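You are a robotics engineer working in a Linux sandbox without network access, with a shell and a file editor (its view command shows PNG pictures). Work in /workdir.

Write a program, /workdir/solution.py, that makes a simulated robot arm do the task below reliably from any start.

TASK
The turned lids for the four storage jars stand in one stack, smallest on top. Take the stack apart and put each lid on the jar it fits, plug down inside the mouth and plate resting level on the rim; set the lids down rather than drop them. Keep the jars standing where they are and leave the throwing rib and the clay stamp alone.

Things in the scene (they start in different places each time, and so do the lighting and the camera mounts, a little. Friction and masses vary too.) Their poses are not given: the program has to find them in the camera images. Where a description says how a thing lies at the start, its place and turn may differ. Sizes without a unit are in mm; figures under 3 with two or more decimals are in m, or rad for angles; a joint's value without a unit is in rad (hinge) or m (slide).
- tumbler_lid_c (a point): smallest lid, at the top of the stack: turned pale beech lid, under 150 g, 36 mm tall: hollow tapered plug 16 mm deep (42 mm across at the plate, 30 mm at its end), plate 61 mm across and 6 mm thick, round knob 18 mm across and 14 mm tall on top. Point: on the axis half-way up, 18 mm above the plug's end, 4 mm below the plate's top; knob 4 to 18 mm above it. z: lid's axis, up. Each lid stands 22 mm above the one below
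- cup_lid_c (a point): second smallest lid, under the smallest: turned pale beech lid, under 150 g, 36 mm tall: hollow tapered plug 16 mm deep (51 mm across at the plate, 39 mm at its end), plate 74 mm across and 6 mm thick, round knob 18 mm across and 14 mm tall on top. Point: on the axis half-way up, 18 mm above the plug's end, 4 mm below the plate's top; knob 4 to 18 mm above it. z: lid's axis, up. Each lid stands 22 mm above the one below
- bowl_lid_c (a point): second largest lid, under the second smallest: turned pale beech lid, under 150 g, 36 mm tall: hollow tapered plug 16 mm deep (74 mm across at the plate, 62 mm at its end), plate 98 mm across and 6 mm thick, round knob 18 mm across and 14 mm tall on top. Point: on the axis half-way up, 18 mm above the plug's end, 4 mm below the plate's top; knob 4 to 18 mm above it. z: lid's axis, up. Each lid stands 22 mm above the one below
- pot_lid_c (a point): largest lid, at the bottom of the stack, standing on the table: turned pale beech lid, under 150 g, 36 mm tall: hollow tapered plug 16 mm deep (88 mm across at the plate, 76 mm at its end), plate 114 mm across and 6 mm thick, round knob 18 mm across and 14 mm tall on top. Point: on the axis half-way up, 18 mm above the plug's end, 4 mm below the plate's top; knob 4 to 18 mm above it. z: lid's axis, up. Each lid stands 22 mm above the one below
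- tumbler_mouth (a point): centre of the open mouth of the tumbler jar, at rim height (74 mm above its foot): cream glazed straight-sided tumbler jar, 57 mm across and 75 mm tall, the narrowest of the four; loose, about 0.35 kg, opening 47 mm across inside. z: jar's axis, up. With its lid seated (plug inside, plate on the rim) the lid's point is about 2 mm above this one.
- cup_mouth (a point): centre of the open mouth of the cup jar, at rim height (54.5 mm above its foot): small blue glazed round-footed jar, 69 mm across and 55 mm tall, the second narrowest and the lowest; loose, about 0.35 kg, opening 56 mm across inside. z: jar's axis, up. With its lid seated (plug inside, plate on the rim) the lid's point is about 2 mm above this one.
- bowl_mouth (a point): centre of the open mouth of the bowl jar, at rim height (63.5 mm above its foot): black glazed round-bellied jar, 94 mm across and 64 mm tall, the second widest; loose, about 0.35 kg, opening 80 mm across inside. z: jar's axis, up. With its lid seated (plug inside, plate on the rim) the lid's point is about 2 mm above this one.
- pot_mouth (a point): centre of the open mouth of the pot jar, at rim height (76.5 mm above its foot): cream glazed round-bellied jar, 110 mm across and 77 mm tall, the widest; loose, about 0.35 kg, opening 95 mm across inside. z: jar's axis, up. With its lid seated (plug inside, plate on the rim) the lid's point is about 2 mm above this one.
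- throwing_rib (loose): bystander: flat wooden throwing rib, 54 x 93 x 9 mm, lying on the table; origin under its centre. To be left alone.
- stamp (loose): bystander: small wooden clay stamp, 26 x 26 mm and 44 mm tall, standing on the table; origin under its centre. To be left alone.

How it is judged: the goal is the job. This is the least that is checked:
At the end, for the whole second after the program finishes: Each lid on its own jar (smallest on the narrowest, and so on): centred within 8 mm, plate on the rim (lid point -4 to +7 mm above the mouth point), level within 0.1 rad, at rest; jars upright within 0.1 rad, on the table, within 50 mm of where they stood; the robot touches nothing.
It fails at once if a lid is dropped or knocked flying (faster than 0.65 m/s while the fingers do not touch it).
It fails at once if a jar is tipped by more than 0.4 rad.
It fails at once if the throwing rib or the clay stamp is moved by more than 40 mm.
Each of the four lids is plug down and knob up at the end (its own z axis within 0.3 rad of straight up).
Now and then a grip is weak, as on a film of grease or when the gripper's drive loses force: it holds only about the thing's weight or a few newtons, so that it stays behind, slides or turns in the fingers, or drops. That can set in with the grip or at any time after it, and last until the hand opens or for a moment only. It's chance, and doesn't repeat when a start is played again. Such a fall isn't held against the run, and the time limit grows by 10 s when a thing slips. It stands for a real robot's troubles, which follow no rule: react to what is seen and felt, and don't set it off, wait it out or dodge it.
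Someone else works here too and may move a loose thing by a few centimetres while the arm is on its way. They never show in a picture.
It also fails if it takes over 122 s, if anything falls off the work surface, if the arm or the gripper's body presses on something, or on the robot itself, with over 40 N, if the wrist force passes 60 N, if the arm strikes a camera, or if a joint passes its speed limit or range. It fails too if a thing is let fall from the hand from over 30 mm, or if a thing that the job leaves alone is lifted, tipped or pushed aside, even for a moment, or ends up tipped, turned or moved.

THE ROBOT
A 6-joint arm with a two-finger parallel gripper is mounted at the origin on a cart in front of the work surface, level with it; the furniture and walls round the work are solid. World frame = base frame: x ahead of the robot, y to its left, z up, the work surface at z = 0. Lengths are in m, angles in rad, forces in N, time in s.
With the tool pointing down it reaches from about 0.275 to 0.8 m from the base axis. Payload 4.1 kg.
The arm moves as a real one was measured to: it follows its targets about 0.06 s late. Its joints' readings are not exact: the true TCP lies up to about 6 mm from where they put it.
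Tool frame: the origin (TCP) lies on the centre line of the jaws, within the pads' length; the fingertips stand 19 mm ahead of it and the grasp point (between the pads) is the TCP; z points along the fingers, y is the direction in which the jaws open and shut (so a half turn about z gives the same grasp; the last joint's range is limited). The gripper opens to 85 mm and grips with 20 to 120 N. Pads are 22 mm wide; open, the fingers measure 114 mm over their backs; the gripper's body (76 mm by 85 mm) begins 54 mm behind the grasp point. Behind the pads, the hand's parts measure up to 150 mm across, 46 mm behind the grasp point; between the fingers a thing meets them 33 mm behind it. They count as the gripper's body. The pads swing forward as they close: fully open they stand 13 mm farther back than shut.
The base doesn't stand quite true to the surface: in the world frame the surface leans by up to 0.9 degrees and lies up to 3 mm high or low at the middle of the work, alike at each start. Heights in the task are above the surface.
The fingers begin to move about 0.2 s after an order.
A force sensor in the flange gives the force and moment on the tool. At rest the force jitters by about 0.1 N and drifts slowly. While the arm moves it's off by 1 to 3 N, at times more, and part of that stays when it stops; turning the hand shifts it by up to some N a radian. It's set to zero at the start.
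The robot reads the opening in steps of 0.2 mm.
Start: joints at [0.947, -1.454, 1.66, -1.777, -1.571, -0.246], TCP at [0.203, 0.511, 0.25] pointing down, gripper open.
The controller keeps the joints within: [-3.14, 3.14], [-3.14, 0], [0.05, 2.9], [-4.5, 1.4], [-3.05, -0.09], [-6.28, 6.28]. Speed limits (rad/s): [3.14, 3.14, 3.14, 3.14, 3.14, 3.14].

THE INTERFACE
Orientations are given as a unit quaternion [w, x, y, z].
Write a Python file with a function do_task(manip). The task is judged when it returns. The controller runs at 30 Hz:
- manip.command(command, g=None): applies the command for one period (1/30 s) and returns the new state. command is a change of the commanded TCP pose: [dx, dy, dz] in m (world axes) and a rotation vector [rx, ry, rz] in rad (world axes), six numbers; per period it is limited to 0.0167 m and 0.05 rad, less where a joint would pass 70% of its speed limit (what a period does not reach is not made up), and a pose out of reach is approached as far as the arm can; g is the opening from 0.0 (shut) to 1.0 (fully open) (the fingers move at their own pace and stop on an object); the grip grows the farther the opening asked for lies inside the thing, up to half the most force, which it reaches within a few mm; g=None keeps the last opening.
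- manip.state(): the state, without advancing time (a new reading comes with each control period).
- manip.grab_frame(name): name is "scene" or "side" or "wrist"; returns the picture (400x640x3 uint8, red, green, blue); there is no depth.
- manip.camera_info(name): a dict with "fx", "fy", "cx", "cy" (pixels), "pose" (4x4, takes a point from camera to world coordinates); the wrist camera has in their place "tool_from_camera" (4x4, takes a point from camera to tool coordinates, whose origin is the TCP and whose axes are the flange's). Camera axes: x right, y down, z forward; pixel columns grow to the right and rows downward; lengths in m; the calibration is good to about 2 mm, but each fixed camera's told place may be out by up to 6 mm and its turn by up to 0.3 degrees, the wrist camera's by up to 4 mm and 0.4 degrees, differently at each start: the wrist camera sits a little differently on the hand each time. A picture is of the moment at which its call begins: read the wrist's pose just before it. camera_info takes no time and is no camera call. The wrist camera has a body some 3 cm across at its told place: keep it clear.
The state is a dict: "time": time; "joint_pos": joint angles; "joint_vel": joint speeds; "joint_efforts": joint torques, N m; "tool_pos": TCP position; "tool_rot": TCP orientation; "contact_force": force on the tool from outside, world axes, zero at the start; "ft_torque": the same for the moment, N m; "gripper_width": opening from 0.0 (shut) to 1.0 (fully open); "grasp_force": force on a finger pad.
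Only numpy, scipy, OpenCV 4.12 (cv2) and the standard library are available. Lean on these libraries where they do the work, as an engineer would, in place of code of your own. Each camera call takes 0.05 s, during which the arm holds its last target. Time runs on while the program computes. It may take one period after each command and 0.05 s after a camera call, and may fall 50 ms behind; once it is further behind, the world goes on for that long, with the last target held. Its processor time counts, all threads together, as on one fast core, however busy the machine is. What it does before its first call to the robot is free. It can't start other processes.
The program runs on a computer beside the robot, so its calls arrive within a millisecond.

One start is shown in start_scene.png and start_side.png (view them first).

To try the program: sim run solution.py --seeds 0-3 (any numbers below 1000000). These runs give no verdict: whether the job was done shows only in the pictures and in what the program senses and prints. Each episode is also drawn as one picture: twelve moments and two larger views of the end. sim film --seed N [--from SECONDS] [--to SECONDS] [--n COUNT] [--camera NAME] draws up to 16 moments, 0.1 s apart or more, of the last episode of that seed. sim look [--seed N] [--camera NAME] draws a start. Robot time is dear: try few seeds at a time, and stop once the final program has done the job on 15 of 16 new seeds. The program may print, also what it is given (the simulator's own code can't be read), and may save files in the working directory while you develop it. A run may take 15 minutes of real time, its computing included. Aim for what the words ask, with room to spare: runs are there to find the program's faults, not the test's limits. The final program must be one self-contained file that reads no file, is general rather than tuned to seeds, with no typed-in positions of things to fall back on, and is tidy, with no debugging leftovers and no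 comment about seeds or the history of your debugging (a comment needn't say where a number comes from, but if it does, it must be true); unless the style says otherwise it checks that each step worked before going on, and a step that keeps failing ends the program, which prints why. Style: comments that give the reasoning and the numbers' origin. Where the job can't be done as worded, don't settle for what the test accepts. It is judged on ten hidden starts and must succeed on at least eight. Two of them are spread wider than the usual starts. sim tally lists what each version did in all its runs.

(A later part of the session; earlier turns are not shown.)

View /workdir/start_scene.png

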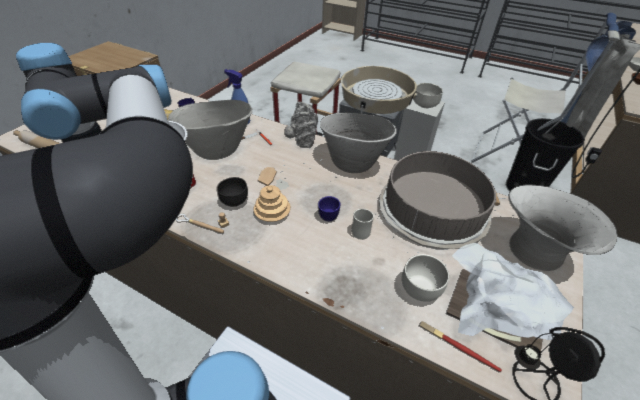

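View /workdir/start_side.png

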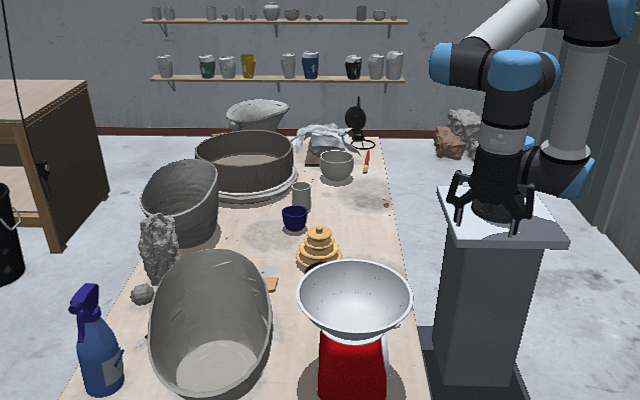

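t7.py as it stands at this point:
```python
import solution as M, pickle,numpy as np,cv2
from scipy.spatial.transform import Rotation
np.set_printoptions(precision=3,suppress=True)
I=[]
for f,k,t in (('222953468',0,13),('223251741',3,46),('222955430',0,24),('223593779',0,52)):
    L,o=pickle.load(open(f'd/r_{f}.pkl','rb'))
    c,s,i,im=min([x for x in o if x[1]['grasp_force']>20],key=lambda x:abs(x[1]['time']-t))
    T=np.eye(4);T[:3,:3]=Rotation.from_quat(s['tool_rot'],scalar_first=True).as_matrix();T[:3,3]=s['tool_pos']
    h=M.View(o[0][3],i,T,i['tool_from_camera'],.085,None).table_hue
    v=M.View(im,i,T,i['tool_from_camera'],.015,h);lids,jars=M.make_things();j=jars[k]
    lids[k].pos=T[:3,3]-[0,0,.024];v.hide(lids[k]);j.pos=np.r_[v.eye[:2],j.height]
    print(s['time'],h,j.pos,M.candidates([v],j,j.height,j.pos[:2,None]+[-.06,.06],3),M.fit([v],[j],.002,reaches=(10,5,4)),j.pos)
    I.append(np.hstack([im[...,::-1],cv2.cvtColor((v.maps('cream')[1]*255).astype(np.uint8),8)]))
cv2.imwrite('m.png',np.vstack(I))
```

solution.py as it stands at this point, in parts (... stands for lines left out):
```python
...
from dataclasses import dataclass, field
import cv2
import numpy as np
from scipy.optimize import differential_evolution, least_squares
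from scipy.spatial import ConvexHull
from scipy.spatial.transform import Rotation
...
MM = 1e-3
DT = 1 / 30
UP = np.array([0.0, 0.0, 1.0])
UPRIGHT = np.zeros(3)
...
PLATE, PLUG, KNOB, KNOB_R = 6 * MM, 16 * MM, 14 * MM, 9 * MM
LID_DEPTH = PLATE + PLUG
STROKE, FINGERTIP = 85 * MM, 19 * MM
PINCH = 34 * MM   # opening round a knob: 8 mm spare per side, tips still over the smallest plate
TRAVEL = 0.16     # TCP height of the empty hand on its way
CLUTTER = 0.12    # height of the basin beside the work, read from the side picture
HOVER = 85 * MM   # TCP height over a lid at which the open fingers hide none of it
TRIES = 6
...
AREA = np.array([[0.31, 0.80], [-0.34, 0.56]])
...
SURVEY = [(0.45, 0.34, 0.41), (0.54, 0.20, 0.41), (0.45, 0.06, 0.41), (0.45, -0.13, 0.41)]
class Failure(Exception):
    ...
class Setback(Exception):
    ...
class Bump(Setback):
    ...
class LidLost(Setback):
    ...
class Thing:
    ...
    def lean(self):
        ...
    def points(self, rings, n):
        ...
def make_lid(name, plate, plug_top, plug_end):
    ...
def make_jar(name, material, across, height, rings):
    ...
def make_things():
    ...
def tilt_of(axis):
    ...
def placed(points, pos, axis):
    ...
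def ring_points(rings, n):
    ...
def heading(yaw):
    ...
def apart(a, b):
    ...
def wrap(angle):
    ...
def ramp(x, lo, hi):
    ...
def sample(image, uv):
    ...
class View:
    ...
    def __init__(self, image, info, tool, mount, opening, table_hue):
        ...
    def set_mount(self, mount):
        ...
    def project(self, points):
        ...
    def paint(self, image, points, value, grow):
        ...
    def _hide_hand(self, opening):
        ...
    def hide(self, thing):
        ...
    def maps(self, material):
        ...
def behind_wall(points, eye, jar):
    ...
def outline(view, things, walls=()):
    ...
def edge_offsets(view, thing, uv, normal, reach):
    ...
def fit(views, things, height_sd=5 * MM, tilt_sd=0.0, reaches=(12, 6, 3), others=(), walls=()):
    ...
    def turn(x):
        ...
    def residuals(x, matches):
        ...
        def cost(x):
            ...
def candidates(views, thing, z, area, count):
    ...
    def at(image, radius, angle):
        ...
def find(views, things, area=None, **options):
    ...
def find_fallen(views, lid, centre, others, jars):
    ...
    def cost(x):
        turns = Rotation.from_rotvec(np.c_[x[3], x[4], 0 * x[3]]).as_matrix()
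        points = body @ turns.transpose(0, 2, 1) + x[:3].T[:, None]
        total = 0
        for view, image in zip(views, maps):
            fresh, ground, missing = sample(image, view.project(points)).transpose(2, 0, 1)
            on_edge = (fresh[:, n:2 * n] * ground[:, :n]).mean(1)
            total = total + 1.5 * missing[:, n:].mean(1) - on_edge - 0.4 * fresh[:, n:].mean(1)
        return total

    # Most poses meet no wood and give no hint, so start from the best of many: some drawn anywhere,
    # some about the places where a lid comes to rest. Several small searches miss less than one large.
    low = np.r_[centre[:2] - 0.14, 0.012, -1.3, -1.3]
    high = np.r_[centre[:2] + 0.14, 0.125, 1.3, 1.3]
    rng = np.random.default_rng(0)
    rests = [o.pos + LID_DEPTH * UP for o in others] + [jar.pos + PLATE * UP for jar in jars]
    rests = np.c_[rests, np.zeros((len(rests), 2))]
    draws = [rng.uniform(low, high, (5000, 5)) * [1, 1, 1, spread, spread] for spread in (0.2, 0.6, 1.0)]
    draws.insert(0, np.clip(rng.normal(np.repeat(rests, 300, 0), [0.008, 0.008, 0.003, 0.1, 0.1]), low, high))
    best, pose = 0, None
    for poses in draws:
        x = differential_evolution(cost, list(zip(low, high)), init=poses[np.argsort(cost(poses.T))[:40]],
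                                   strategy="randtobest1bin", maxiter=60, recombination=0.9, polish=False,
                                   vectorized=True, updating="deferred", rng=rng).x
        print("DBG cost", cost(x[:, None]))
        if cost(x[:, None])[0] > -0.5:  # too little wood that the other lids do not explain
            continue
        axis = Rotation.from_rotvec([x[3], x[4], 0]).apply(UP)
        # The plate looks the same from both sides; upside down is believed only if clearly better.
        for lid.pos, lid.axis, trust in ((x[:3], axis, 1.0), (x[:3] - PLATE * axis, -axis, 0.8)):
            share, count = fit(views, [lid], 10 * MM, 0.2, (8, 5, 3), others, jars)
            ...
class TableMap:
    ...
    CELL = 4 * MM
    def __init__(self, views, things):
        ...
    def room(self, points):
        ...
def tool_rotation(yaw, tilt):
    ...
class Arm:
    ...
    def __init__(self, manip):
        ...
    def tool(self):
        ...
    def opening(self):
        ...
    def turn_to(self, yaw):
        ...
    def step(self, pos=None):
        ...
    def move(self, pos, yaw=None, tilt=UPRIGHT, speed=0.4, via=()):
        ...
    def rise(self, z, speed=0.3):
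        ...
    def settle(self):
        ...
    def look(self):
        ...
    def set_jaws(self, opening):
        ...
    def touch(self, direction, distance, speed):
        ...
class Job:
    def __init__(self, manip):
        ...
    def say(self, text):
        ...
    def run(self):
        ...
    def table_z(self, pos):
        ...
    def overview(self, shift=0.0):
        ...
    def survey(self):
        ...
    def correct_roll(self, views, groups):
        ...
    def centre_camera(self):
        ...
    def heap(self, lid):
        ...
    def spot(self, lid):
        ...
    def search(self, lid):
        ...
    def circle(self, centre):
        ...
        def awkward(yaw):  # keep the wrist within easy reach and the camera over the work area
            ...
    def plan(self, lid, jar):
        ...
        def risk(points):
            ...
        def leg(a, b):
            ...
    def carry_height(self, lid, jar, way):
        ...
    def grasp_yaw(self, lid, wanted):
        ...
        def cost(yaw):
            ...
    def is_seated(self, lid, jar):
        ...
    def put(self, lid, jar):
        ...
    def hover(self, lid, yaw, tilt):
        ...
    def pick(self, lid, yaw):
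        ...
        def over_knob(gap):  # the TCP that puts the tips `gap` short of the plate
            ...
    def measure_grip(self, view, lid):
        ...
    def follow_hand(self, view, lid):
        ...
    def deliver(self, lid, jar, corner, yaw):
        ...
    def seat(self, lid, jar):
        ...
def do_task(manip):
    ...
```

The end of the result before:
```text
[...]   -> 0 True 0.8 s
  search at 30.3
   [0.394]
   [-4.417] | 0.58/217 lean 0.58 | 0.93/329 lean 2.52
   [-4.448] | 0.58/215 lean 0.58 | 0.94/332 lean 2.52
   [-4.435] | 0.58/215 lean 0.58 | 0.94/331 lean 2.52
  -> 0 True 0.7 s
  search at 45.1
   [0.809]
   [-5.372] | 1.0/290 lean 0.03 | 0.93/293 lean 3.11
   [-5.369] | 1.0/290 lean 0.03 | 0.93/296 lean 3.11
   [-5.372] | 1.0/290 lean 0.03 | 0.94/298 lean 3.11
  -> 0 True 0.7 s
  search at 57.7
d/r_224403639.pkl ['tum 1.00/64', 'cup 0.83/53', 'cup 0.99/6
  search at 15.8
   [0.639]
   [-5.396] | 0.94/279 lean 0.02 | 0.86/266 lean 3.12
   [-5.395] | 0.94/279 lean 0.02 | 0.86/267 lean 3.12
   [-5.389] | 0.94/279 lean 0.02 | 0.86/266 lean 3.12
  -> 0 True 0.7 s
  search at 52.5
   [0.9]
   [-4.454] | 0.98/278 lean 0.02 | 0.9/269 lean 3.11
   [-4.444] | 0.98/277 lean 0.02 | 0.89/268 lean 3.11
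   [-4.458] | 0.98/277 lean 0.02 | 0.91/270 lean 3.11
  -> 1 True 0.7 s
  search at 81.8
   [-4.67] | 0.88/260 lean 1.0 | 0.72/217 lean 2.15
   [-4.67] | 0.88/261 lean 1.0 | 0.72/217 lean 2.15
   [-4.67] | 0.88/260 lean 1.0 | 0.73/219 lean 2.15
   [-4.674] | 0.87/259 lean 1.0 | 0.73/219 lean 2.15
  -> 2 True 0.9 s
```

```bash
cd /workdir; cp solution.py dbg.py; grep -v 'print("DBG' dbg.py | grep -v '^        p0 = lid.pos$' > solution.py; python3 -m pyflakes solution.py 2>&1 | head; python3 -c "import solution"; awk 'length>120{print FILENAME": "FNR": "length}' solution.py; sed -n '235,$p' solution.py
```

```text
solution.py: 754: 125
            normal = tangent[:, ::-1] * [1, -1] / (np.linalg.norm(tangent, axis=1, keepdims=True) + 1e-9)
            cv2.fillConvexPoly(covered, np.round(uv * 8).astype(np.int32), 1, shift=3)
            pieces.append((points, uv, normal))
        shapes.append([np.vstack(column) for column in zip(*pieces)])
    result = []
    for points, uv, normal in shapes:
        keep = sample(covered, (uv + 2.5 * normal)[None])[0] == 0
        keep &= (sample(view.clear, np.stack([uv - 4 * normal, uv + 4 * normal])) > 0.99).all(0)
        for jar in walls:
            keep &= ~behind_wall(points, view.eye, jar)
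        result.append((points[keep], uv[keep], normal[keep]))
    return result


def edge_offsets(view, thing, uv, normal, reach):
    """Search `reach` pixels along each normal for the thing's edge; returns offsets and which were found."""
    step, gap = 0.5, 6  # pixels between samples; samples between the edge and either side of it
    if thing.material == "cream":  # 3.2 mm from the crest is just off the rim
        gap = max(4, round(3.2 * MM * view.focal[0] / np.linalg.norm(thing.pos - view.eye) / step))
    n = int(reach / step) + 1
    line = uv[:, None] + normal[:, None] * (np.arange(-n - gap, n + gap + 1) * step)[:, None]
    level, member = (sample(m, line) for m in view.maps(thing.material))
    clear = sample(view.clear, line) > 0.99
    inner, mid, outer = slice(0, -2 * gap), slice(gap, -gap), slice(2 * gap, None)
    # Scores are scaled so that 1 is just above the noise: a 5 % ridge, or a step of 5 levels.
    slope = level[:, gap - 2:-gap - 2] - level[:, gap + 2:2 - gap]
    if thing.material == "cream":
        rise, fall = level[:, mid] - level[:, inner], level[:, mid] - level[:, outer]
        hue = sample(view.hue, line)
        table_beyond = ramp(hue[:, outer] - hue[:, mid], 0.01, 0.04)  # tells a rim from a shadow's border
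        ridge = np.minimum(rise, fall) + 0.15 * np.maximum(rise, fall) * table_beyond
        # A shaded rim beside lit table is no ridge, but a flat shoulder.
        shoulder = (np.minimum(rise, 0.2) - 2 * abs(slope)) * table_beyond * (fall < 0)
        score = np.maximum(ridge, 0.6 * shoulder) * member[:, mid] / 0.05
    else:
        score = slope * member[:, inner] * (1 - member[:, outer]) / 5
    score = score * (clear[:, inner] & clear[:, outer])
    best = 1 + np.argmax(score[:, 1:-1], axis=1)
    a, b, c = (score[np.arange(len(uv)), best + i] for i in (-1, 0, 1))
    peak = np.clip(0.5 * (a - c) / np.minimum(a - 2 * b + c, -1e-6), -0.5, 0.5)
    return (best + peak - n) * step, (b > 1) & (b >= a) & (b >= c)


def fit(views, things, height_sd=5 * MM, tilt_sd=0.0, reaches=(12, 6, 3), others=(), walls=()):
    """Move the things, as one rigid body, until their outline lies on the edges in the views.

    The two deviations say how far the height and the tilt may be from what they were. `others`
    are fixed lids that may merge with the silhouette, `walls` are jars that may hide it.
    Returns the share of the visible outline that matches, and the number of matching points.
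    """
    origin = things[0].pos
    start = [(t.pos - origin, t.axis) for t in things]
    size = 5 if tilt_sd else 3
    prior = np.array([0.1, 0.1, height_sd, tilt_sd, tilt_sd][:size])
    x = np.zeros(size)

    def turn(x):
        return Rotation.from_rotvec([x[3], x[4], 0]).as_matrix() if tilt_sd else np.eye(3)

    def residuals(x, matches):
        rot = turn(x)
        return np.concatenate([((view.project(p @ rot.T + origin + x[:3]) - uv) * normal).sum(1)
                               for view, p, uv, normal in matches])

    for reach in reaches:
        matches, total = [], 0
        for view in views:
            for thing, (points, uv, normal) in zip(things, outline(view, [*things, *others], walls)):
                if len(uv):
                    offset, found = edge_offsets(view, thing, uv, normal, reach)
                    body = (points - origin - x[:3]) @ turn(x)
                    matches.append((view, body[found], (uv + normal * offset[:, None])[found], normal[found]))
                    total += len(uv)
        if sum(len(match[1]) for match in matches) < 8:
            return 0.0, 0

        def cost(x):
            # A Cauchy loss on the edges only, so that the priors keep their hold.
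            e = residuals(x, matches) / (reach / 4)
            return np.r_[np.sign(e) * np.sqrt(np.log1p(e ** 2)) * reach / 4, x / prior]

        x = least_squares(cost, x, x_scale=[MM, MM, MM, 0.02, 0.02][:size], max_nfev=8).x
        for thing, (offset, axis) in zip(things, start):
            thing.pos, thing.axis = origin + x[:3] + turn(x) @ offset, turn(x) @ axis
    # Hand-made jars are up to a millimetre out of round.
    slack = max(1.6, MM * views[0].focal[0] / np.linalg.norm(origin - views[0].eye))
    good = int((np.abs(residuals(x, matches)) < slack).sum())
    return good / total, good


def candidates(views, thing, z, area, count):
    """Likeliest centres of a thing whose outline is at height z, by voting in a top-down map."""
    cell = 2 * MM
    pad = round(thing.radius / cell) + 6
    xs, ys = (np.arange(lo - pad * cell, hi + pad * cell, cell) for lo, hi in area)
    grid = np.stack(np.broadcast_arrays(xs[:, None], ys[None], z), -1)
    angles = np.arange(24) * np.pi / 12

    def at(image, radius, angle):
        i, j = pad + np.round(radius * heading(angle)[:2] / cell).astype(int)
        return image[i:i + len(xs) - 2 * pad, j:j + len(ys) - 2 * pad]

    total, weight = 0, 0
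    for view in views:
        uv = view.project(grid)
        level, member, hue = (sample(m, uv) for m in (*view.maps(thing.material), view.hue))
        clear = (sample(view.clear, uv) > 0.99).astype(np.float32)
        votes, seen = 0, 0
        for a in angles:
            if thing.material == "cream":  # a bright crest, and glaze greyer than the table outside it
                crest = thing.parts[0][0][0]
                inner, outer = crest - 4 * MM, crest + 4 * MM
                ridge = at(level, crest, a) - np.maximum(at(level, inner, a), at(level, outer, a) - 0.05)
                greyer = at(hue, outer + 2 * MM, a) - at(hue, crest, a)
                vote = (ramp(ridge, 0, 0.1) + ramp(greyer, 0.01, 0.04)) * at(member, crest, a) * at(member, inner, a)
            else:
                inner, outer = thing.radius - 6 * MM, thing.radius + 8 * MM
                vote = at(member, inner, a) * (1 - 0.7 * at(member, outer, a))
            visible = at(clear, inner, a) * at(clear, outer, a)
            votes, seen = votes + vote * visible, seen + visible
        # Views disagree by a few millimetres, so each one's peaks are widened before they are added.
        total += cv2.dilate(votes, np.ones((5, 5))) + votes if len(views) > 1 else votes
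        weight += seen
    score = cv2.GaussianBlur(total / np.maximum(weight, 0.75 * len(angles)), (0, 0), 0.8)
    places = []
    for _ in range(count):
        j, i = cv2.minMaxLoc(score)[3]
        places.append(np.array([xs[pad + i], ys[pad + j], z]))
        cv2.circle(score, (j, i), 7, 0, -1)
    return places


def find(views, things, area=None, **options):
    """Fit a rigid group (widest thing last) from the likeliest places in an area, or near where it stood.

    Returns whether it was found; if not, it stays where it was.
    """
    before = [(t.pos, t.axis) for t in things]
    origin = things[-1].pos
    if area is None:  # things get moved by a few centimetres at most
        places = [origin] + candidates(views, things[-1], origin[2], origin[:2, None] + [-0.06, 0.06], 3)
        trials = [(place, views) for place in places]
    else:  # survey views disagree until the camera is calibrated, so try the nearest ones singly
        trials = [(place, [view]) for place in candidates(views, things[-1], origin[2], area, 4)
                  for view in sorted(views, key=lambda view: apart(view.eye, place))[:3]]
    best, result = 0, before
    for place, used in trials:
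        for thing, (pos, axis) in zip(things, before):
            thing.pos, thing.axis = pos + place - origin, axis
        share, count = fit(used, things, **options)
        if share > 0.4 and count >= 14 and share * count > 1.1 * best:
            best, result = share * count, [(t.pos, t.axis) for t in things]
            if share > 0.85 and count >= 40:
                break
    for thing, (pos, axis) in zip(things, result):
        thing.pos, thing.axis = pos, axis
    return best > 0


def find_fallen(views, lid, centre, others, jars):
    """Find a lid lying anyhow near `centre`, as the pose that best explains the unexplained wood."""
    maps = []
    for view in views:
        wood = cv2.GaussianBlur(view.maps("wood")[1], (0, 0), 1.2)
        ground = (1 - wood) * view.clear
        fresh, sure = wood * view.clear, np.ones_like(wood)
        for other in others:
            for part in other.parts:
                view.paint(fresh, other.points(part, 32), 0, 2)
        for jar in jars:  # a jar may hide the lid, so missing wood counts for little there
            view.paint(sure, jar.points([(jar.radius, 0), (0.8 * jar.radius, -jar.height)], 24), 0.15, 1)
        maps.append(cv2.merge([fresh, ground, ground * sure]))

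    n = 20
    (plug_r, plug_z), mid = lid.parts[1][1], -PLATE / 2
    body = np.vstack([ring_points([(lid.radius + 5 * MM, mid), (lid.radius - 3 * MM, mid)], n),
                      ring_points([(plug_r - 2 * MM, plug_z + 2 * MM)], 8),
                      ring_points([(KNOB_R / 2, KNOB - 3 * MM)], 3)])

    def cost(x):
        turns = Rotation.from_rotvec(np.c_[x[3], x[4], 0 * x[3]]).as_matrix()
        points = body @ turns.transpose(0, 2, 1) + x[:3].T[:, None]
        total = 0
        for view, image in zip(views, maps):
            fresh, ground, missing = sample(image, view.project(points)).transpose(2, 0, 1)
            on_edge = (fresh[:, n:2 * n] * ground[:, :n]).mean(1)
            total = total + 1.5 * missing[:, n:].mean(1) - on_edge - 0.4 * fresh[:, n:].mean(1)
        return total

    # Most poses meet no wood and give no hint, so start from the best of many: some drawn anywhere,
    # some about the places where a lid comes to rest. Several small searches miss less than one large.
    low = np.r_[centre[:2] - 0.14, 0.012, -1.3, -1.3]
    high = np.r_[centre[:2] + 0.14, 0.125, 1.3, 1.3]
    rng = np.random.default_rng(0)
    rests = [o.pos + LID_DEPTH * UP for o in others] + [jar.pos + PLATE * UP for jar in jars]
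    rests = np.c_[rests, np.zeros((len(rests), 2))]
    draws = [rng.uniform(low, high, (5000, 5)) * [1, 1, 1, spread, spread] for spread in (0.2, 0.6, 1.0)]
    draws.insert(0, np.clip(rng.normal(np.repeat(rests, 300, 0), [0.008, 0.008, 0.003, 0.1, 0.1]), low, high))
    best, pose = 0, None
    for poses in draws:
        x = differential_evolution(cost, list(zip(low, high)), init=poses[np.argsort(cost(poses.T))[:40]],
                                   strategy="randtobest1bin", maxiter=60, recombination=0.9, polish=False,
                                   vectorized=True, updating="deferred", rng=rng).x
        if cost(x[:, None])[0] > -0.5:  # too little wood that the other lids do not explain
            continue
        axis = Rotation.from_rotvec([x[3], x[4], 0]).apply(UP)
        # The plate looks the same from both sides; upside down is believed only if clearly better.
        for lid.pos, lid.axis, trust in ((x[:3], axis, 1.0), (x[:3] - PLATE * axis, -axis, 0.8)):
            share, count = fit(views, [lid], 10 * MM, 0.2, (8, 5, 3), others, jars)
            lifted = lid.pos[2] + mid * lid.axis[2] > 0.01  # the flat rib lies lower than any plate can
            if share > 0.55 and count >= 30 and lifted and trust * share ** 2 * count > best:
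                best, pose = trust * share ** 2 * count, (lid.pos, lid.axis)
    if pose:
        lid.pos, lid.axis = pose
    return pose is not None


class TableMap:
    """Distance to whatever is neither bare table nor one of the task's lids and jars."""
    CELL = 4 * MM

    def __init__(self, views, things):
        self.corner = AREA[:, 0] - 0.1
        xs, ys = (np.arange(lo - 0.1, hi + 0.1, self.CELL) for lo, hi in AREA)
        grid = np.stack(np.broadcast_arrays(xs[:, None], ys[None], 0.0), -1)
        seen, odd = np.zeros((2, *grid.shape[:2]), bool)
        for view in views:
            visible = view.clear.copy()
            for thing in things:
                view.paint(visible, thing.points([(thing.radius, 0), (thing.radius, -thing.height)], 24), 0, 5)
            uv = view.project(grid)
            hue, visible = sample(cv2.GaussianBlur(view.hue, (0, 0), 1.5), uv), sample(visible, uv) > 0.99
            hue -= np.median(hue[visible])  # glare shifts it a little from view to view
            seen |= visible
            odd |= visible & ((hue < -0.05) | (hue > 0.08))
        bare = seen & ~odd
        for thing in things:
            bare |= ~seen & (apart(grid, thing.pos) < thing.radius + 0.05)
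        # Crumbs and stains (under 3 cm2; the stamp covers 6.8) are no obstacles.
        _, labels, stats, _ = cv2.connectedComponentsWithStats((~bare).astype(np.uint8))
        bare |= stats[labels, cv2.CC_STAT_AREA] * self.CELL ** 2 < 3e-4
        self.distance = cv2.distanceTransform(bare.astype(np.uint8), cv2.DIST_L2, 5) * self.CELL

    def room(self, points):
        return sample(self.distance, ((points[..., :2] - self.corner) / self.CELL)[..., ::-1])


# ---------------------------------------------------------------- moving

def tool_rotation(yaw, tilt):
    return Rotation.from_rotvec(tilt) * Rotation.from_euler("xz", [np.pi, yaw])


class Arm:
    """Keeps the wanted pose as position, yaw (where the camera's side faces) and tilt from upright."""

    def __init__(self, manip):
        self.manip = manip
        self.state = manip.state()
        tool = self.tool()
        self.pos, self.yaw, self.tilt = tool[:3, 3], np.arctan2(tool[1, 0], tool[0, 0]), UPRIGHT
        self.sent = self.pos, Rotation.from_matrix(tool[:3, :3])  # the sum of all commands so far
        self.jaws = STROKE
        self.holding = False
        self.info = manip.camera_info("wrist")
        self.mount = np.array(self.info["tool_from_camera"])
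        self.table_hue = None

    def tool(self):
        pose = np.eye(4)
        pose[:3, :3] = Rotation.from_quat(self.state["tool_rot"], scalar_first=True).as_matrix()
        pose[:3, 3] = self.state["tool_pos"]
        return pose

    @property
    def opening(self):
        return self.state["gripper_width"] * STROKE

    def turn_to(self, yaw):
        """The equivalent yaw nearest the present one that keeps the last joint well within its range."""
        yaw = self.yaw + wrap(yaw - self.yaw)
        return yaw if abs(yaw) < 4.4 else wrap(yaw)

    def step(self, pos=None):
        """One period towards the wanted pose, within the limits of 16.7 mm and 0.05 rad."""
        self.pos = self.pos if pos is None else pos
< truncated lines 288-485 >
...yhow, from above and from three sides."""
        arm = self.arm
        others = [o for o in self.lids if o is not lid]
        for attempt in range(3):
            if attempt:  # it has rolled away: look for wood where the table used to be bare
                views = self.overview()
                for view in views:
                    for other in others:
                        view.hide(other)
                places = np.array(candidates(views, lid, LID_DEPTH, AREA, 30))
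                places = places[self.table.room(places[None])[0] > 0.015]
                if len(places) < attempt:
                    break
                lid.pos = places[attempt - 1]
            centre = np.r_[lid.pos[:2], 0.06]
            views = self.circle(centre)
            waiting = [o for o in others if o not in self.done]
            if waiting and apart(waiting[0].pos, centre) < 0.2:
                find(views, waiting, height_sd=2 * MM, reaches=(8, 4, 3), walls=self.jars)
            found = find_fallen(views, lid, centre, others, self.jars)
            arm.move(np.r_[lid.pos[:2] if found else centre[:2], 0.2])
            if found and lid.lean > np.pi / 2:
                raise Failure(f"the {lid.name} lies upside down, and this program cannot turn it over")
            if found:
                self.say(f"{lid.name} found, leaning {lid.lean:.2f} rad")
                return
        raise Failure(f"cannot find the {lid.name}")

    def circle(self, centre):
        """Views of a place: one from above, three from 47 degrees, where a lid stands out of a stack."""
        arm = self.arm
        fan = np.array([-1.2, 0.0, 1.2])

        def awkward(yaw):  # keep the wrist within easy reach and the camera over the work area
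            eyes = centre + 0.22 * np.array([heading(yaw + a) for a in fan])
            reach = apart(eyes, np.zeros(3))
            outside = np.maximum(0.34 - reach, 0) + np.maximum(reach - 0.76, 0) + np.maximum(abs(eyes[:, 1] - 0.1) - 0.36, 0)
            return 100 * outside.sum() + abs(wrap(yaw - arm.yaw))

        yaw = min(np.arange(24) * np.pi / 12, key=awkward)
        arm.move(centre + 0.17 * UP, yaw + fan[0])
        views = [arm.look()]
        for a in yaw + fan:
            tilt = 0.51 * heading(a + np.pi / 2)  # the camera's own 0.31 rad comes on top
            rot = tool_rotation(a, tilt).as_matrix()
            arm.move(centre - rot @ (arm.mount[:3, 3] + 0.32 * arm.mount[:3, 2]), a, tilt)
            views.append(arm.look())
        return views

    # ---- choosing the way

    def plan(self, lid, jar):
        """Choose a corner point and the direction to reach the jar from.

        The way keeps over bare table where it can: a lid that slips there lands flat and hits nothing.
        """
        start = lid.pos[:2]
        yaws = np.arange(24) * np.pi / 12
        stops = jar.pos[:2] - self.arm.mount[0, 3] * np.c_[np.cos(yaws), np.sin(yaws)]
        offsets = np.linspace(-0.18, 0.18, 13)
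        corners = (start + jar.pos[:2]) / 2 + np.stack(np.meshgrid(offsets, offsets), -1).reshape(-1, 2)
        corner, stop = np.repeat(corners, len(stops), 0), np.tile(stops, (len(corners), 1))
        standing = [j for j in self.jars if j is not jar] + [o for o in self.lids if o is not lid]
        # Clutter of the table's own colour is not in the map, so stay among the task's things.
        fence = ConvexHull(np.vstack([t.points([(t.radius, 0)], 12)[:, :2] for t in self.jars + self.lids])).equations

        def risk(points):
            outside = (points @ fence[:, :2].T + fence[:, 2]).max(-1)
            r = 3 * np.maximum(outside + lid.radius - 0.04, 0) / 0.03
            r += 3 * np.maximum(lid.radius + 0.02 - self.table.room(points), 0) / 0.03
            for thing in standing:
                r = r + ramp(lid.radius + thing.radius + 0.015 - apart(points, thing.pos), 0, 0.03)
            return r + ramp(lid.radius + jar.radius - apart(points, jar.pos), 0, 0.03)

        def leg(a, b):
            points = a[:, None] + (b - a)[:, None] * np.linspace(0, 1, 14)[:, None]
            return apart(a, b) * (1 + 3 * risk(points).mean(1))

        cost = leg(np.broadcast_to(start, corner.shape), corner) + leg(corner, stop) + 0.4 * risk(stop[:, None])[:, 0]
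        best = np.argmin(cost)
        return corner[best], yaws[best % len(stops)]

    def carry_height(self, lid, jar, way):
        """The lowest safe TCP height along a way: the shorter a fall, the less likely a lid turns over."""
        points = np.vstack([np.linspace(a[:2], b[:2], 20) for a, b in zip(way, way[1:])])
        tops = [(j, j.pos[2]) for j in self.jars] + [(o, o.pos[2] + KNOB) for o in self.lids if o is not lid]
        # Whatever stands within 6 cm of the way counts, as someone may move it that far.
        top = max(z for thing, z in tops if apart(points, thing.pos).min() < thing.radius + lid.radius + 0.06)
        if self.table.room(points[None]).min() < lid.radius + 0.005:
            top = max(top, CLUTTER)
        hanging = self.grip[0][2] + LID_DEPTH + lid.radius * np.linalg.norm(self.grip[1][:2])
        # The camera also needs some height over a wide mouth to see enough of it past the lid.
        return max(top + 0.012 + hanging, jar.pos[2] + 0.035 + 0.85 * jar.radius, self.arm.pos[2] + 0.025)

    def grasp_yaw(self, lid, wanted):
        """A yaw near the wanted one at which fingers and camera keep clear of their neighbours."""
        if lid.lean > 0.2:  # jaws level, camera on the high side
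            return np.arctan2(-lid.axis[1], -lid.axis[0])

        # Half-widths of the nearly shut hand at heights above the plate.
        half, height = np.array([(-0.06, 0.06), (-0.045, 0.04), (-0.03, 0), (0.03, 0), (0.045, 0.04), (0.06, 0.06)]).T

        def cost(yaw):
            total = 0.003 * abs(wrap(yaw - wanted))
            total += sum(0.1 * ramp(np.cos(2 * (yaw - bad)), 0.3, 1) for bad in self.bumps)
            backs = lid.pos + np.outer(half, heading(yaw + np.pi / 2))
            for jar in self.jars:
                gap = abs(apart(backs, jar.pos) - jar.radius + 0.004)
                total += np.maximum(0.02 - gap, 0) @ (lid.pos[2] + height < jar.pos[2] + 0.02)
            camera = lid.pos + np.outer([0.06, 0.09], heading(yaw))
            room = self.table.room(np.vstack([backs, camera])[None])[0]
            return total + 0.5 * np.maximum(0.025 - room, 0).sum()

        return min(wanted + np.arange(24) * np.pi / 12, key=cost)

    # ---- handling a lid

    def is_seated(self, lid, jar):
        """Level at the rim's height near the jar; a plug standing on the rim would be 16 mm higher."""
        return (lid.lean < 0.085 and abs(lid.pos[2] - PLATE - jar.pos[2]) < 8 * MM
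                and apart(lid.pos, jar.pos) < 0.05)

    def put(self, lid, jar):
        """Bring one lid onto its jar, going round again until it is seen to be there."""
        arm = self.arm
        self.bumps = []
        for _ in range(TRIES):
            try:
                if not self.is_seated(lid, jar):
                    if lid in self.done:
                        self.done.remove(lid)
                    corner, yaw = self.plan(lid, jar)
                    self.pick(lid, self.grasp_yaw(lid, yaw))
                    self.deliver(lid, jar, corner, yaw)
                self.hover(lid, arm.yaw, UPRIGHT)
                if not self.is_seated(lid, jar):
                    raise Setback("it does not look seated")
                jar.pos = np.r_[lid.pos[:2], jar.pos[2]]
                if lid not in self.done:
                    self.done.append(lid)
                self.say(f"{lid.name} is seated")
                return
            except Setback as why:
                self.say(f"{lid.name}: {why}")
                if isinstance(why, Bump):
                    self.bumps.append(arm.yaw)
                if isinstance(why, LidLost):
                    self.falls += 1
                    lid.pos = np.array(arm.state["tool_pos"])
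                arm.set_jaws(PINCH)
                arm.rise(0.18)
                arm.jaws = STROKE
                self.search(lid)
        raise Failure(f"the {lid.name} is still not seated after {TRIES} tries")

    def hover(self, lid, yaw, tilt):
        """Go over the top of everything to the lid, and look at it past the open fingers."""
        arm = self.arm
        arm.jaws = STROKE
        pos = lid.pos + HOVER * Rotation.from_rotvec(tilt).apply(UP)
        if apart(pos, arm.pos) > 0.02 or abs(wrap(yaw - arm.yaw)) > 0.3:
            arm.rise(TRAVEL)
            arm.move(np.r_[pos[:2], max(pos[2], TRAVEL)], yaw, tilt)
        pos[2] = max(pos[2], 0.125)  # open fingers stay above the lidded jars
        arm.move(pos, yaw, tilt)
        self.spot(lid)

    def pick(self, lid, yaw):
        """Take a lid by its knob."""
        arm = self.arm
        level = lid.lean < 0.12
        # The pads hold a round knob at any lean, so the hand need follow only part of a steep one.
        tilt = UPRIGHT if level else tilt_of(lid.axis) * min(1, 0.4 / lid.lean)
        back = Rotation.from_rotvec(tilt).apply(UP)
        self.hover(lid, yaw, tilt)
        arm.set_jaws(PINCH)

        def over_knob(gap):  # the TCP that puts the tips `gap` short of the plate
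            return lid.pos + KNOB / 2 * (lid.axis - back) + (self.tip_length + gap) * back

        for _ in range(3):  # last look, with the tips just above the knob, in case it was moved
            arm.move(over_knob(KNOB + 11 * MM), tilt=tilt, speed=0.15)
            expected = lid.pos
            self.spot(lid)
            if apart(lid.pos, expected) < 4 * MM:
                break
            arm.rise(0.125)
            arm.move(np.r_[over_knob(KNOB)[:2], arm.pos[2]], tilt=tilt)
        arm.move(over_knob(8 * MM), tilt=tilt, speed=0.035)
        # A level lid is felt for; a leaning one might topple, so there the picture is trusted.
        contact = arm.touch(-back, 15 * MM if level else 6 * MM, 0.015)
        if contact is not None:
            if level and len(self.heap(lid)) > 1:
                self.tip_length = contact[2] - lid.pos[2]
            arm.move(contact + 2.5 * MM * back, tilt=tilt)  # the tips swing 2 mm forward as they close
        elif level:
            raise Setback("the fingers felt no plate")
        arm.set_jaws(0)
        if not 13 * MM < arm.opening < 21 * MM:
            raise Setback("the knob is not between the fingers")
        arm.holding = True
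        tool = arm.tool()
        self.grip = (lid.pos - tool[:3, 3]) @ tool[:3, :3] * [1, 0, 1], lid.axis @ tool[:3, :3] if not level else -UP

    def measure_grip(self, view, lid):
        """Measure how the lid sits in the hand, which changes if it slides or turns in the fingers."""
        rot, tcp = view.tool[:3, :3], view.tool[:3, 3]
        others = [o for o in self.lids if o is not lid]
        offset, axis = self.grip
        pivot = (FINGERTIP - 5 * MM) * UP  # where the pads hold the knob
        best = 0.5
        for turn, slide in [(0, 0)] + [(t, s) for t in (0, 0.25, -0.25, 0.5, -0.5) for s in (0, 7 * MM)]:
            swing = Rotation.from_rotvec([0, turn, 0])
            lid.pos = tcp + rot @ (pivot + swing.apply(offset + slide * UP - pivot))
            lid.axis = rot @ swing.apply(axis)
            unmoved = best == 0.5 and turn == slide == 0
            share, count = fit([view], [lid], 3 * MM, 0.03 if unmoved else 0.1, (9, 5, 3), others)
            seen, up = (lid.pos - tcp) @ rot, lid.axis @ rot
            # Between flat pads it can neither shift nor lean towards a pad, nor climb past the tips.
            possible = abs(seen[1]) < 4 * MM and abs(up[1]) < 0.08 and seen[2] > self.tip_length - 4 * MM
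            if possible and count >= 12 and share > best:
                best, self.grip = share, (seen, up if lid.lean > 0.06 else -UP)  # less is noise
                if share > 0.8:
                    break
        self.follow_hand(view, lid)

    def follow_hand(self, view, lid):
        """Put the held lid where the hand has it in this view, and mask it out."""
        lid.pos = view.tool[:3, 3] + view.tool[:3, :3] @ self.grip[0]
        lid.axis = view.tool[:3, :3] @ self.grip[1]
        view.hide(lid)

    def deliver(self, lid, jar, corner, yaw):
        """Carry the lid to its jar, seat it and let go."""
        arm = self.arm
        z = self.carry_height(lid, jar, [lid.pos, corner, jar.pos - arm.mount[0, 3] * heading(yaw), jar.pos])
        via = [np.r_[corner, z]]
        for _ in range(TRIES):
            try:
                arm.rise(z, speed=0.15)
                # Stop short, with the camera straight over the mouth: there the lid hides little
                # of it, and an error in height does not shift it.
                stop = np.r_[jar.pos[:2], z] - arm.mount[0, 3] * heading(yaw)
                arm.move(stop, yaw, speed=0.22, via=via)
                via = []
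                view = arm.look()
                self.measure_grip(view, lid)
                expected = jar.pos
                if not find([view], [jar], height_sd=0.5 * MM, reaches=(10, 5, 4)):
                    arm.move(stop + 0.14 * UP - 0.02 * heading(yaw), speed=0.25)
                    view = arm.look()
                    self.follow_hand(view, lid)
                    if not find([view], [jar], height_sd=0.5 * MM):
                        yaw += 0.8  # other light and another background may help
                    raise Setback("its jar needed a look from higher up")
                if apart(jar.pos, expected) > 12 * MM:
                    raise Setback("its jar has been moved")
                self.seat(lid, jar)
                return
            except Setback as why:
                if not arm.holding:
                    raise
                self.say(f"{lid.name}: {why}")
        arm.rise(z, speed=0.15)
        raise Failure(f"cannot get the {lid.name} into its jar")

    def seat(self, lid, jar):
        """Lower the lid by feel; let go only if it comes to rest at the rim's height."""
        arm = self.arm
        tilt = -tilt_of(tool_rotation(arm.yaw, UPRIGHT).apply(self.grip[1]))  # makes the lid level
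        seated = jar.pos + PLATE * UP - tool_rotation(arm.yaw, tilt).apply(self.grip[0])
        above = seated + (PLUG + 11 * MM) * UP
        arm.rise(above[2])
        arm.move(np.r_[seated[:2], arm.pos[2]], tilt=tilt, speed=0.22)
        arm.move(above, tilt=tilt, speed=0.1)
        contact = arm.touch(-UP, PLUG + 22 * MM, 0.02)
        if contact is None or contact[2] - seated[2] > PLUG / 2:
            raise Setback("it did not go in")
        arm.holding = False
        arm.set_jaws(PINCH)
        jar.pos = jar.pos + (contact[2] - seated[2]) * UP  # the felt height is better than the seen one
        lid.pos, lid.axis = jar.pos + PLATE * UP, UP
        arm.rise(arm.pos[2] + KNOB + 5 * MM)


def do_task(manip):
    job = Job(manip)
    try:
        job.run()
    except (Failure, Setback) as why:
        job.say(f"stopping: {why}")
```

```bash
cd /workdir; python3 - <<'E'
s=open('solution.py').read()
def rep(a,b):
    global s
    assert s.count(a)==1,a
    s=s.replace(a,b)
rep("    # Hand-made jars are up to a millimetre out of round.\n","    # Allow a millimetre, as the jars are not quite round.\n")
rep("a lid that slips there lands flat and hits nothing.","a lid that slips there hits nothing and mostly lands flat.")
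rep("The way keeps over bare table where it can:","It keeps over bare table where it can:")
rep("""        for lid.pos, lid.axis, trust in ((x[:3], axis, 1.0), (x[:3] - PLATE * axis, -axis, 0.8)):
""","""        for pos, side, trust in ((x[:3], 1, 1.0), (x[:3] - PLATE * axis, -1, 0.8)):
            lid.pos, lid.axis = pos, side * axis
""")
rep("""            outside = np.maximum(0.34 - reach, 0) + np.maximum(reach - 0.76, 0) + np.maximum(abs(eyes[:, 1] - 0.1) - 0.36, 0)
            return 100 * outside.sum() +""","""            excess = np.r_[0.34 - reach, reach - 0.76, abs(eyes[:, 1] - AREA[1].mean()) - 0.35]
            return 100 * np.maximum(excess, 0).sum() +""")
rep("""        for turn, slide in [(0, 0)] + [(t, s) for t in (0, 0.25, -0.25, 0.5, -0.5) for s in (0, 7 * MM)]:
""","""        slipped = [(turn, slide, 0.1) for turn in (0, 0.25, -0.25, 0.5, -0.5) for slide in (0, 7 * MM)]
        for turn, slide, tilt_sd in [(0, 0, 0.03)] + slipped:
""")
rep("""            unmoved = best == 0.5 and turn == slide == 0
""","")
rep("3 * MM, 0.03 if unmoved else 0.1, (9","3 * MM, tilt_sd, (9")
rep("""        return yaw if abs(yaw) < 4.4 else wrap(yaw)
""","""        return yaw if abs(yaw) < (4.8 if self.holding else 4.2) else wrap(yaw)  # unwind when empty
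""")
rep("""    # Scores are scaled so that 1 is just above the noise: a 5 % ridge, or a step of 5 levels.
    slope = level[:, gap - 2:-gap - 2] - level[:, gap + 2:2 - gap]
""","""    slope = level[:, gap - 2:-gap - 2] - level[:, gap + 2:2 - gap]
    # Scores are scaled so that 1 is the least that counts: a 5 % ridge, or a step of 5 levels.
""")
rep("""        self.grip = (lid.pos - tool[:3, 3]) @ tool[:3, :3] * [1, 0, 1], lid.axis @ tool[:3, :3] if not level else -UP
""","""        offset = (lid.pos - tool[:3, 3]) @ tool[:3, :3] * [1, 0, 1]  # closing has centred it between the pads
        self.grip = offset, (-UP if level else lid.axis @ tool[:3, :3])
""")
open('solution.py','w').write(s)
E
sed -n 520,722p solution.py; sim run solution.py --seeds 100-107 | grep -v "lid is seated"
```

```text
        """One period towards the wanted pose, within the limits of 16.7 mm and 0.05 rad."""
        self.pos = self.pos if pos is None else pos
        shift = self.pos - self.sent[0]
        turn = (tool_rotation(self.yaw, self.tilt) * self.sent[1].inv()).as_rotvec()
        shift *= 0.016 / max(np.linalg.norm(shift), 0.016)
        turn *= 0.048 / max(np.linalg.norm(turn), 0.048)
        self.state = self.manip.command(np.r_[shift, turn], self.jaws / STROKE)
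        self.sent = self.sent[0] + shift, Rotation.from_rotvec(turn) * self.sent[1]
        if self.holding and self.opening < 12 * MM:  # the knob reads 15 mm when squeezed
            self.holding = False
            raise LidLost("it slipped from the fingers")

    def move(self, pos, yaw=None, tilt=UPRIGHT, speed=0.4, via=()):
        """Smooth move, turning at up to 1.25 rad/s. A descent stops if it meets something."""
        corners = np.array([self.pos, *via, pos])
        along = np.r_[0, np.cumsum(np.linalg.norm(np.diff(corners, axis=0), axis=1) + 1e-9)]
        start = np.r_[self.yaw, self.tilt]
        turn = np.r_[self.yaw if yaw is None else self.turn_to(yaw), tilt] - start
        n = int(max(along[-1] / speed, (abs(turn[0]) + np.linalg.norm(turn[1:])) / 1.25) / DT) + 1
        s = np.linspace(0, 1, n + 1)
        path = np.c_[np.transpose([np.interp(s * along[-1], along, c) for c in corners.T]), start + s[:, None] * turn]
        window = np.hanning(min(n + 6, 11))[1:-1]
        path = np.pad(path, ((len(window) - 2, len(window) - 1), (0, 0)), "edge")
        path = np.transpose([np.convolve(c, window / window.sum(), "valid") for c in path.T])
        sinking, rest = pos[2] < self.pos[2] - MM, self.state["contact_force"][2]
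        for x in path:
            self.yaw, self.tilt = x[3], x[4:]
            self.step(x[:3])
            if sinking and self.state["contact_force"][2] - rest > 9:  # motion alone gives up to 3 N
                self.step(self.state["tool_pos"] + MM * UP)
                raise Bump("the hand met something on the way down")

    def rise(self, z, speed=0.3):
        if self.pos[2] < z - MM:
            self.move(np.r_[self.pos[:2], z], tilt=self.tilt, speed=speed)

    def settle(self):
        """Wait until the arm rests at the wanted pose."""
        for k in range(30):
            self.step()
            tool = self.tool()
            pos, rot = tool[:3, 3], Rotation.from_matrix(tool[:3, :3])
            if np.abs(self.state["joint_vel"]).max() < 0.02:
                turn = (tool_rotation(self.yaw, self.tilt) * rot.inv()).magnitude()
                if np.linalg.norm(self.pos - pos) < 0.8 * MM and turn < 0.003:
                    return
                if k % 8 == 7:  # the controller drops what a period does not reach, so ask again
                    self.sent = pos, rot

    def look(self):
        self.settle()
        self.state = self.manip.state()
        view = View(self.manip.grab_frame("wrist"), self.info, self.tool(), self.mount, self.opening, self.table_hue)
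        self.table_hue = view.table_hue
        return view

    def set_jaws(self, opening):
        """Order an opening and wait until the fingers are there or have stopped (they start 0.2 s late)."""
        self.jaws = opening
        for k in range(45):
            last = self.opening
            self.step()
            if abs(self.opening - opening) < 1.5 * MM or (k > 8 and abs(self.opening - last) < 0.1 * MM):
                return

    def touch(self, direction, distance, speed):
        """Creep until something pushes back with 2.5 N; returns the TCP there, or None.

        The arm lags 0.06 s and gives about 10 N a millimetre, so 20 mm/s peaks near 15 N.
        """
        self.settle()
        start, rest = self.pos, np.array(self.state["contact_force"])
        for s in np.arange(speed * DT, distance, speed * DT):
            self.step(start + s * direction)
            if (rest - self.state["contact_force"]) @ direction > 2.5:
                self.step(np.array(self.state["tool_pos"]))
                return self.pos
        return None


# ---------------------------------------------------------------- the job

class Job:
    def __init__(self, manip):
        self.arm = Arm(manip)
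        self.lids, self.jars = make_things()
        self.done = []                # lids seen seated
        self.plane = np.zeros(3)      # table height and slopes, as the wrist camera sees them
        self.table = None
        self.tip_length = FINGERTIP   # TCP height over a plate, as seen, when the tips touch it
        self.grip = None              # the held lid's origin and axis, in the tool's frame
        self.bumps = []               # yaws at which the hand could not get down to the present lid
        self.falls = 0

    def say(self, text):
        print(f"[{self.arm.state['time']:5.1f} s] {text}")

    def run(self):
        self.survey()
        self.centre_camera()
        for lid, jar in zip(self.lids, self.jars):
            self.put(lid, jar)
        if self.falls:  # a falling lid may have struck one that was already seated
            for lid, jar in zip(self.lids[:-1], self.jars):
                self.put(lid, jar)
        self.arm.rise(0.2)
        self.say("all four lids are seated")

    # ---- finding things

    def table_z(self, pos):
        return self.plane @ np.r_[1, pos[:2] - AREA.mean(1)]

    def overview(self, shift=0.0):
        """Pictures of the whole area; the hand is tilted to make the camera look nearly straight down."""
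        self.arm.rise(0.36)  # above all that stands on the table
        views = []
        for pos in SURVEY:
            self.arm.move(np.add(pos, [shift, shift, 0]), 0.0, np.array([0, -0.25, 0]))
            views.append(self.arm.look())
        return views

    def survey(self):
        """Find the jars and the stack, the camera's roll, the table's plane and the bare table."""
        groups = [[jar] for jar in self.jars] + [self.lids]
        for shift in (0.0, 0.04, -0.04):  # a second try needs other reflections and shadows
            views = self.overview(shift)
            for jar in self.jars:
                jar.pos = jar.height * UP
            for k, lid in enumerate(self.lids):
                lid.pos = (4 - k) * LID_DEPTH * UP
            missing = [g for g in groups if not find(views, g, AREA, height_sd=MM)]
            if not missing:
                break
        else:
            raise Failure("cannot find the " + ", the ".join(g[-1].name for g in missing))
        self.correct_roll(views, groups)
        for group in groups:
            fit(views, group, reaches=(8, 4, 3))
        feet = np.array([g[-1].pos - g[-1].height * UP for g in groups])
        rows = np.c_[np.ones(len(feet)), feet[:, :2] - AREA.mean(1)]
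        # Heights are good to about 2 mm, and the table leans by no more than about 0.015.
        self.plane = least_squares(lambda p: np.r_[(rows @ p - feet[:, 2]) / (2 * MM), p[1:] / 0.015],
                                   self.plane, loss="soft_l1").x
        for jar in self.jars:
            jar.pos[2] = self.table_z(jar.pos) + jar.height
        self.table = TableMap(views, self.jars + self.lids)

    def correct_roll(self, views, groups):
        """A camera rolled about its axis makes things seem to drift sideways as it travels."""
        drift, travel = 0.0, 1e-3
        for group in groups:
            before = [t.pos for t in group]
            seen = []
            for view in views:
                share, count = fit([view], group, 0.2 * MM)
                if share > 0.6 and count >= 35:
                    seen.append(np.r_[view.eye[:2], group[0].pos[:2]])
                for thing, pos in zip(group, before):
                    thing.pos = pos
            if len(seen) > 1 and np.ptp(seen, axis=0)[2:].max() < 0.015:  # more means it was moved
                eye_x, eye_y, x, y = (seen - np.mean(seen, axis=0)).T
                drift += eye_x @ y - eye_y @ x
                travel += eye_x @ eye_x + eye_y @ eye_y
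        mount = self.arm.mount
        vertical = UP @ views[0].tool[:3, :3]
        mount[:3, :3] = Rotation.from_rotvec(drift / travel * vertical).as_matrix() @ mount[:3, :3]
        for view in views:
            view.set_mount(mount)

    def centre_camera(self):
        """Measure the camera's sideways offset: the stack must not seem to move as the hand turns over it."""
        arm, top = self.arm, self.lids[0]
        yaw = self.grasp_yaw(top, self.plan(top, self.jars[0])[1])
        arm.move(top.pos + HOVER * UP, yaw + np.copysign(1.4, wrap(arm.yaw - yaw)))
        first = arm.look()
        if not find([first], self.lids):
            return
        seen = top.pos
        arm.move(arm.pos, yaw)
        second = arm.look()
        if find([second], self.lids):
            offset = np.linalg.solve((second.tool - first.tool)[:2, :2], (seen - top.pos)[:2])
            if np.linalg.norm(offset) < 9 * MM:  # the mount's doubt is less; more means the stack moved
                arm.mount[:2, 3] += offset

    def heap(self, lid):
        """The lid and the waiting lids it lies on, smallest first: their outlines merge into one."""
        return [o for o in self.lids if o is lid or
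                (o not in self.done and apart(o.pos, lid.pos) < o.radius + lid.radius - 5 * MM)]

    def spot(self, lid):
        """Look at a lid from where the hand is, and update its pose."""
        view, heap = self.arm.look(), self.heap(lid)
        others = [o for o in self.lids if o not in heap]
        if not find([view], heap, tilt_sd=0.05 if len(heap) == 1 else 0.0, others=others, walls=self.jars):
            raise Setback("it is not where it was")

    def search(self, lid):
        """Find a lid that may lie anyhow, from above and from three sides."""
        arm = self.arm
        others = [o for o in self.lids if o is not lid]
        for attempt in range(3):
seed 100: ran (51.86 s, 0.76 s of it while the program computed)
  peaks (forces smoothed over 0.04 s; joint_speed as a share of its limit): {'wrist_N': 12.38, 'joint_speed': 0.49}
  printed:
    [ 50.6 s] all four lids are seated
seed 101: ran (51.91 s, 0.78 s of it while the program computed)
  peaks (forces smoothed over 0.04 s; joint_speed as a share of its limit): {'wrist_N': 13.85, 'joint_speed': 0.39}
  printed:
    [ 50.6 s] all four lids are seated
seed 102: ran (52.44 s, 0.81 s of it while the program computed)
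  peaks (forces smoothed over 0.04 s; joint_speed as a share of its limit): {'wrist_N': 14.6, 'joint_speed': 0.45}
  printed:
    [ 51.1 s] all four lids are seated
seed 103: ran (52.79 s, 0.72 s of it while the program computed)
  peaks (forces smoothed over 0.04 s; joint_speed as a share of its limit): {'wrist_N': 12.94, 'joint_speed': 0.57}
  printed:
    [ 51.5 s] all four lids are seated
seed 104: ran (53.16 s, 0.76 s of it while the program computed)
  peaks (forces smoothed over 0.04 s; joint_speed as a share of its limit): {'wrist_N': 12.69, 'joint_speed': 0.46}
  printed:
    [ 51.9 s] all four lids are seated
seed 105: ran (75.64 s, 1.69 s of it while the program computed)
  peaks (forces smoothed over 0.04 s; joint_speed as a share of its limit): {'wrist_N': 13.1, 'joint_speed': 0.55}
  printed:
    [ 23.4 s] cup lid: it slipped from the fingers
    [ 35.3 s] cup lid found, leaning 0.04 rad
    [ 74.3 s] all four lids are seated
seed 106: ran (55.68 s, 0.94 s of it while the program computed)
  peaks (forces smoothed over 0.04 s; joint_speed as a share of its limit): {'wrist_N': 15.94, 'joint_speed': 0.45}
  printed:
    [ 54.4 s] all four lids are seated
seed 107: ran (69.32 s, 1.6 s of it while the program computed)
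  peaks (forces smoothed over 0.04 s; joint_speed as a share of its limit): {'wrist_N': 13.23, 'joint_speed': 0.5}
  printed:
    [ 23.1 s] cup lid: it slipped from the fingers
    [ 31.2 s] cup lid found, leaning 0.04 rad
    [ 68.0 s] all four lids are seated
seed 100 drawn, picture: /workdir/pics/film_37_100.png
seed 101 drawn, picture: /workdir/pics/film_37_101.png
seed 102 drawn, picture: /workdir/pics/film_37_102.png
seed 103 drawn, picture: /workdir/pics/film_37_103.png
seed 104 drawn, picture: /workdir/pics/film_37_104.png
seed 105 drawn, picture: /workdir/pics/film_37_105.png
seed 106 drawn, picture: /workdir/pics/film_37_106.png
seed 107 drawn, picture: /workdir/pics/film_37_107.png
8 run
```

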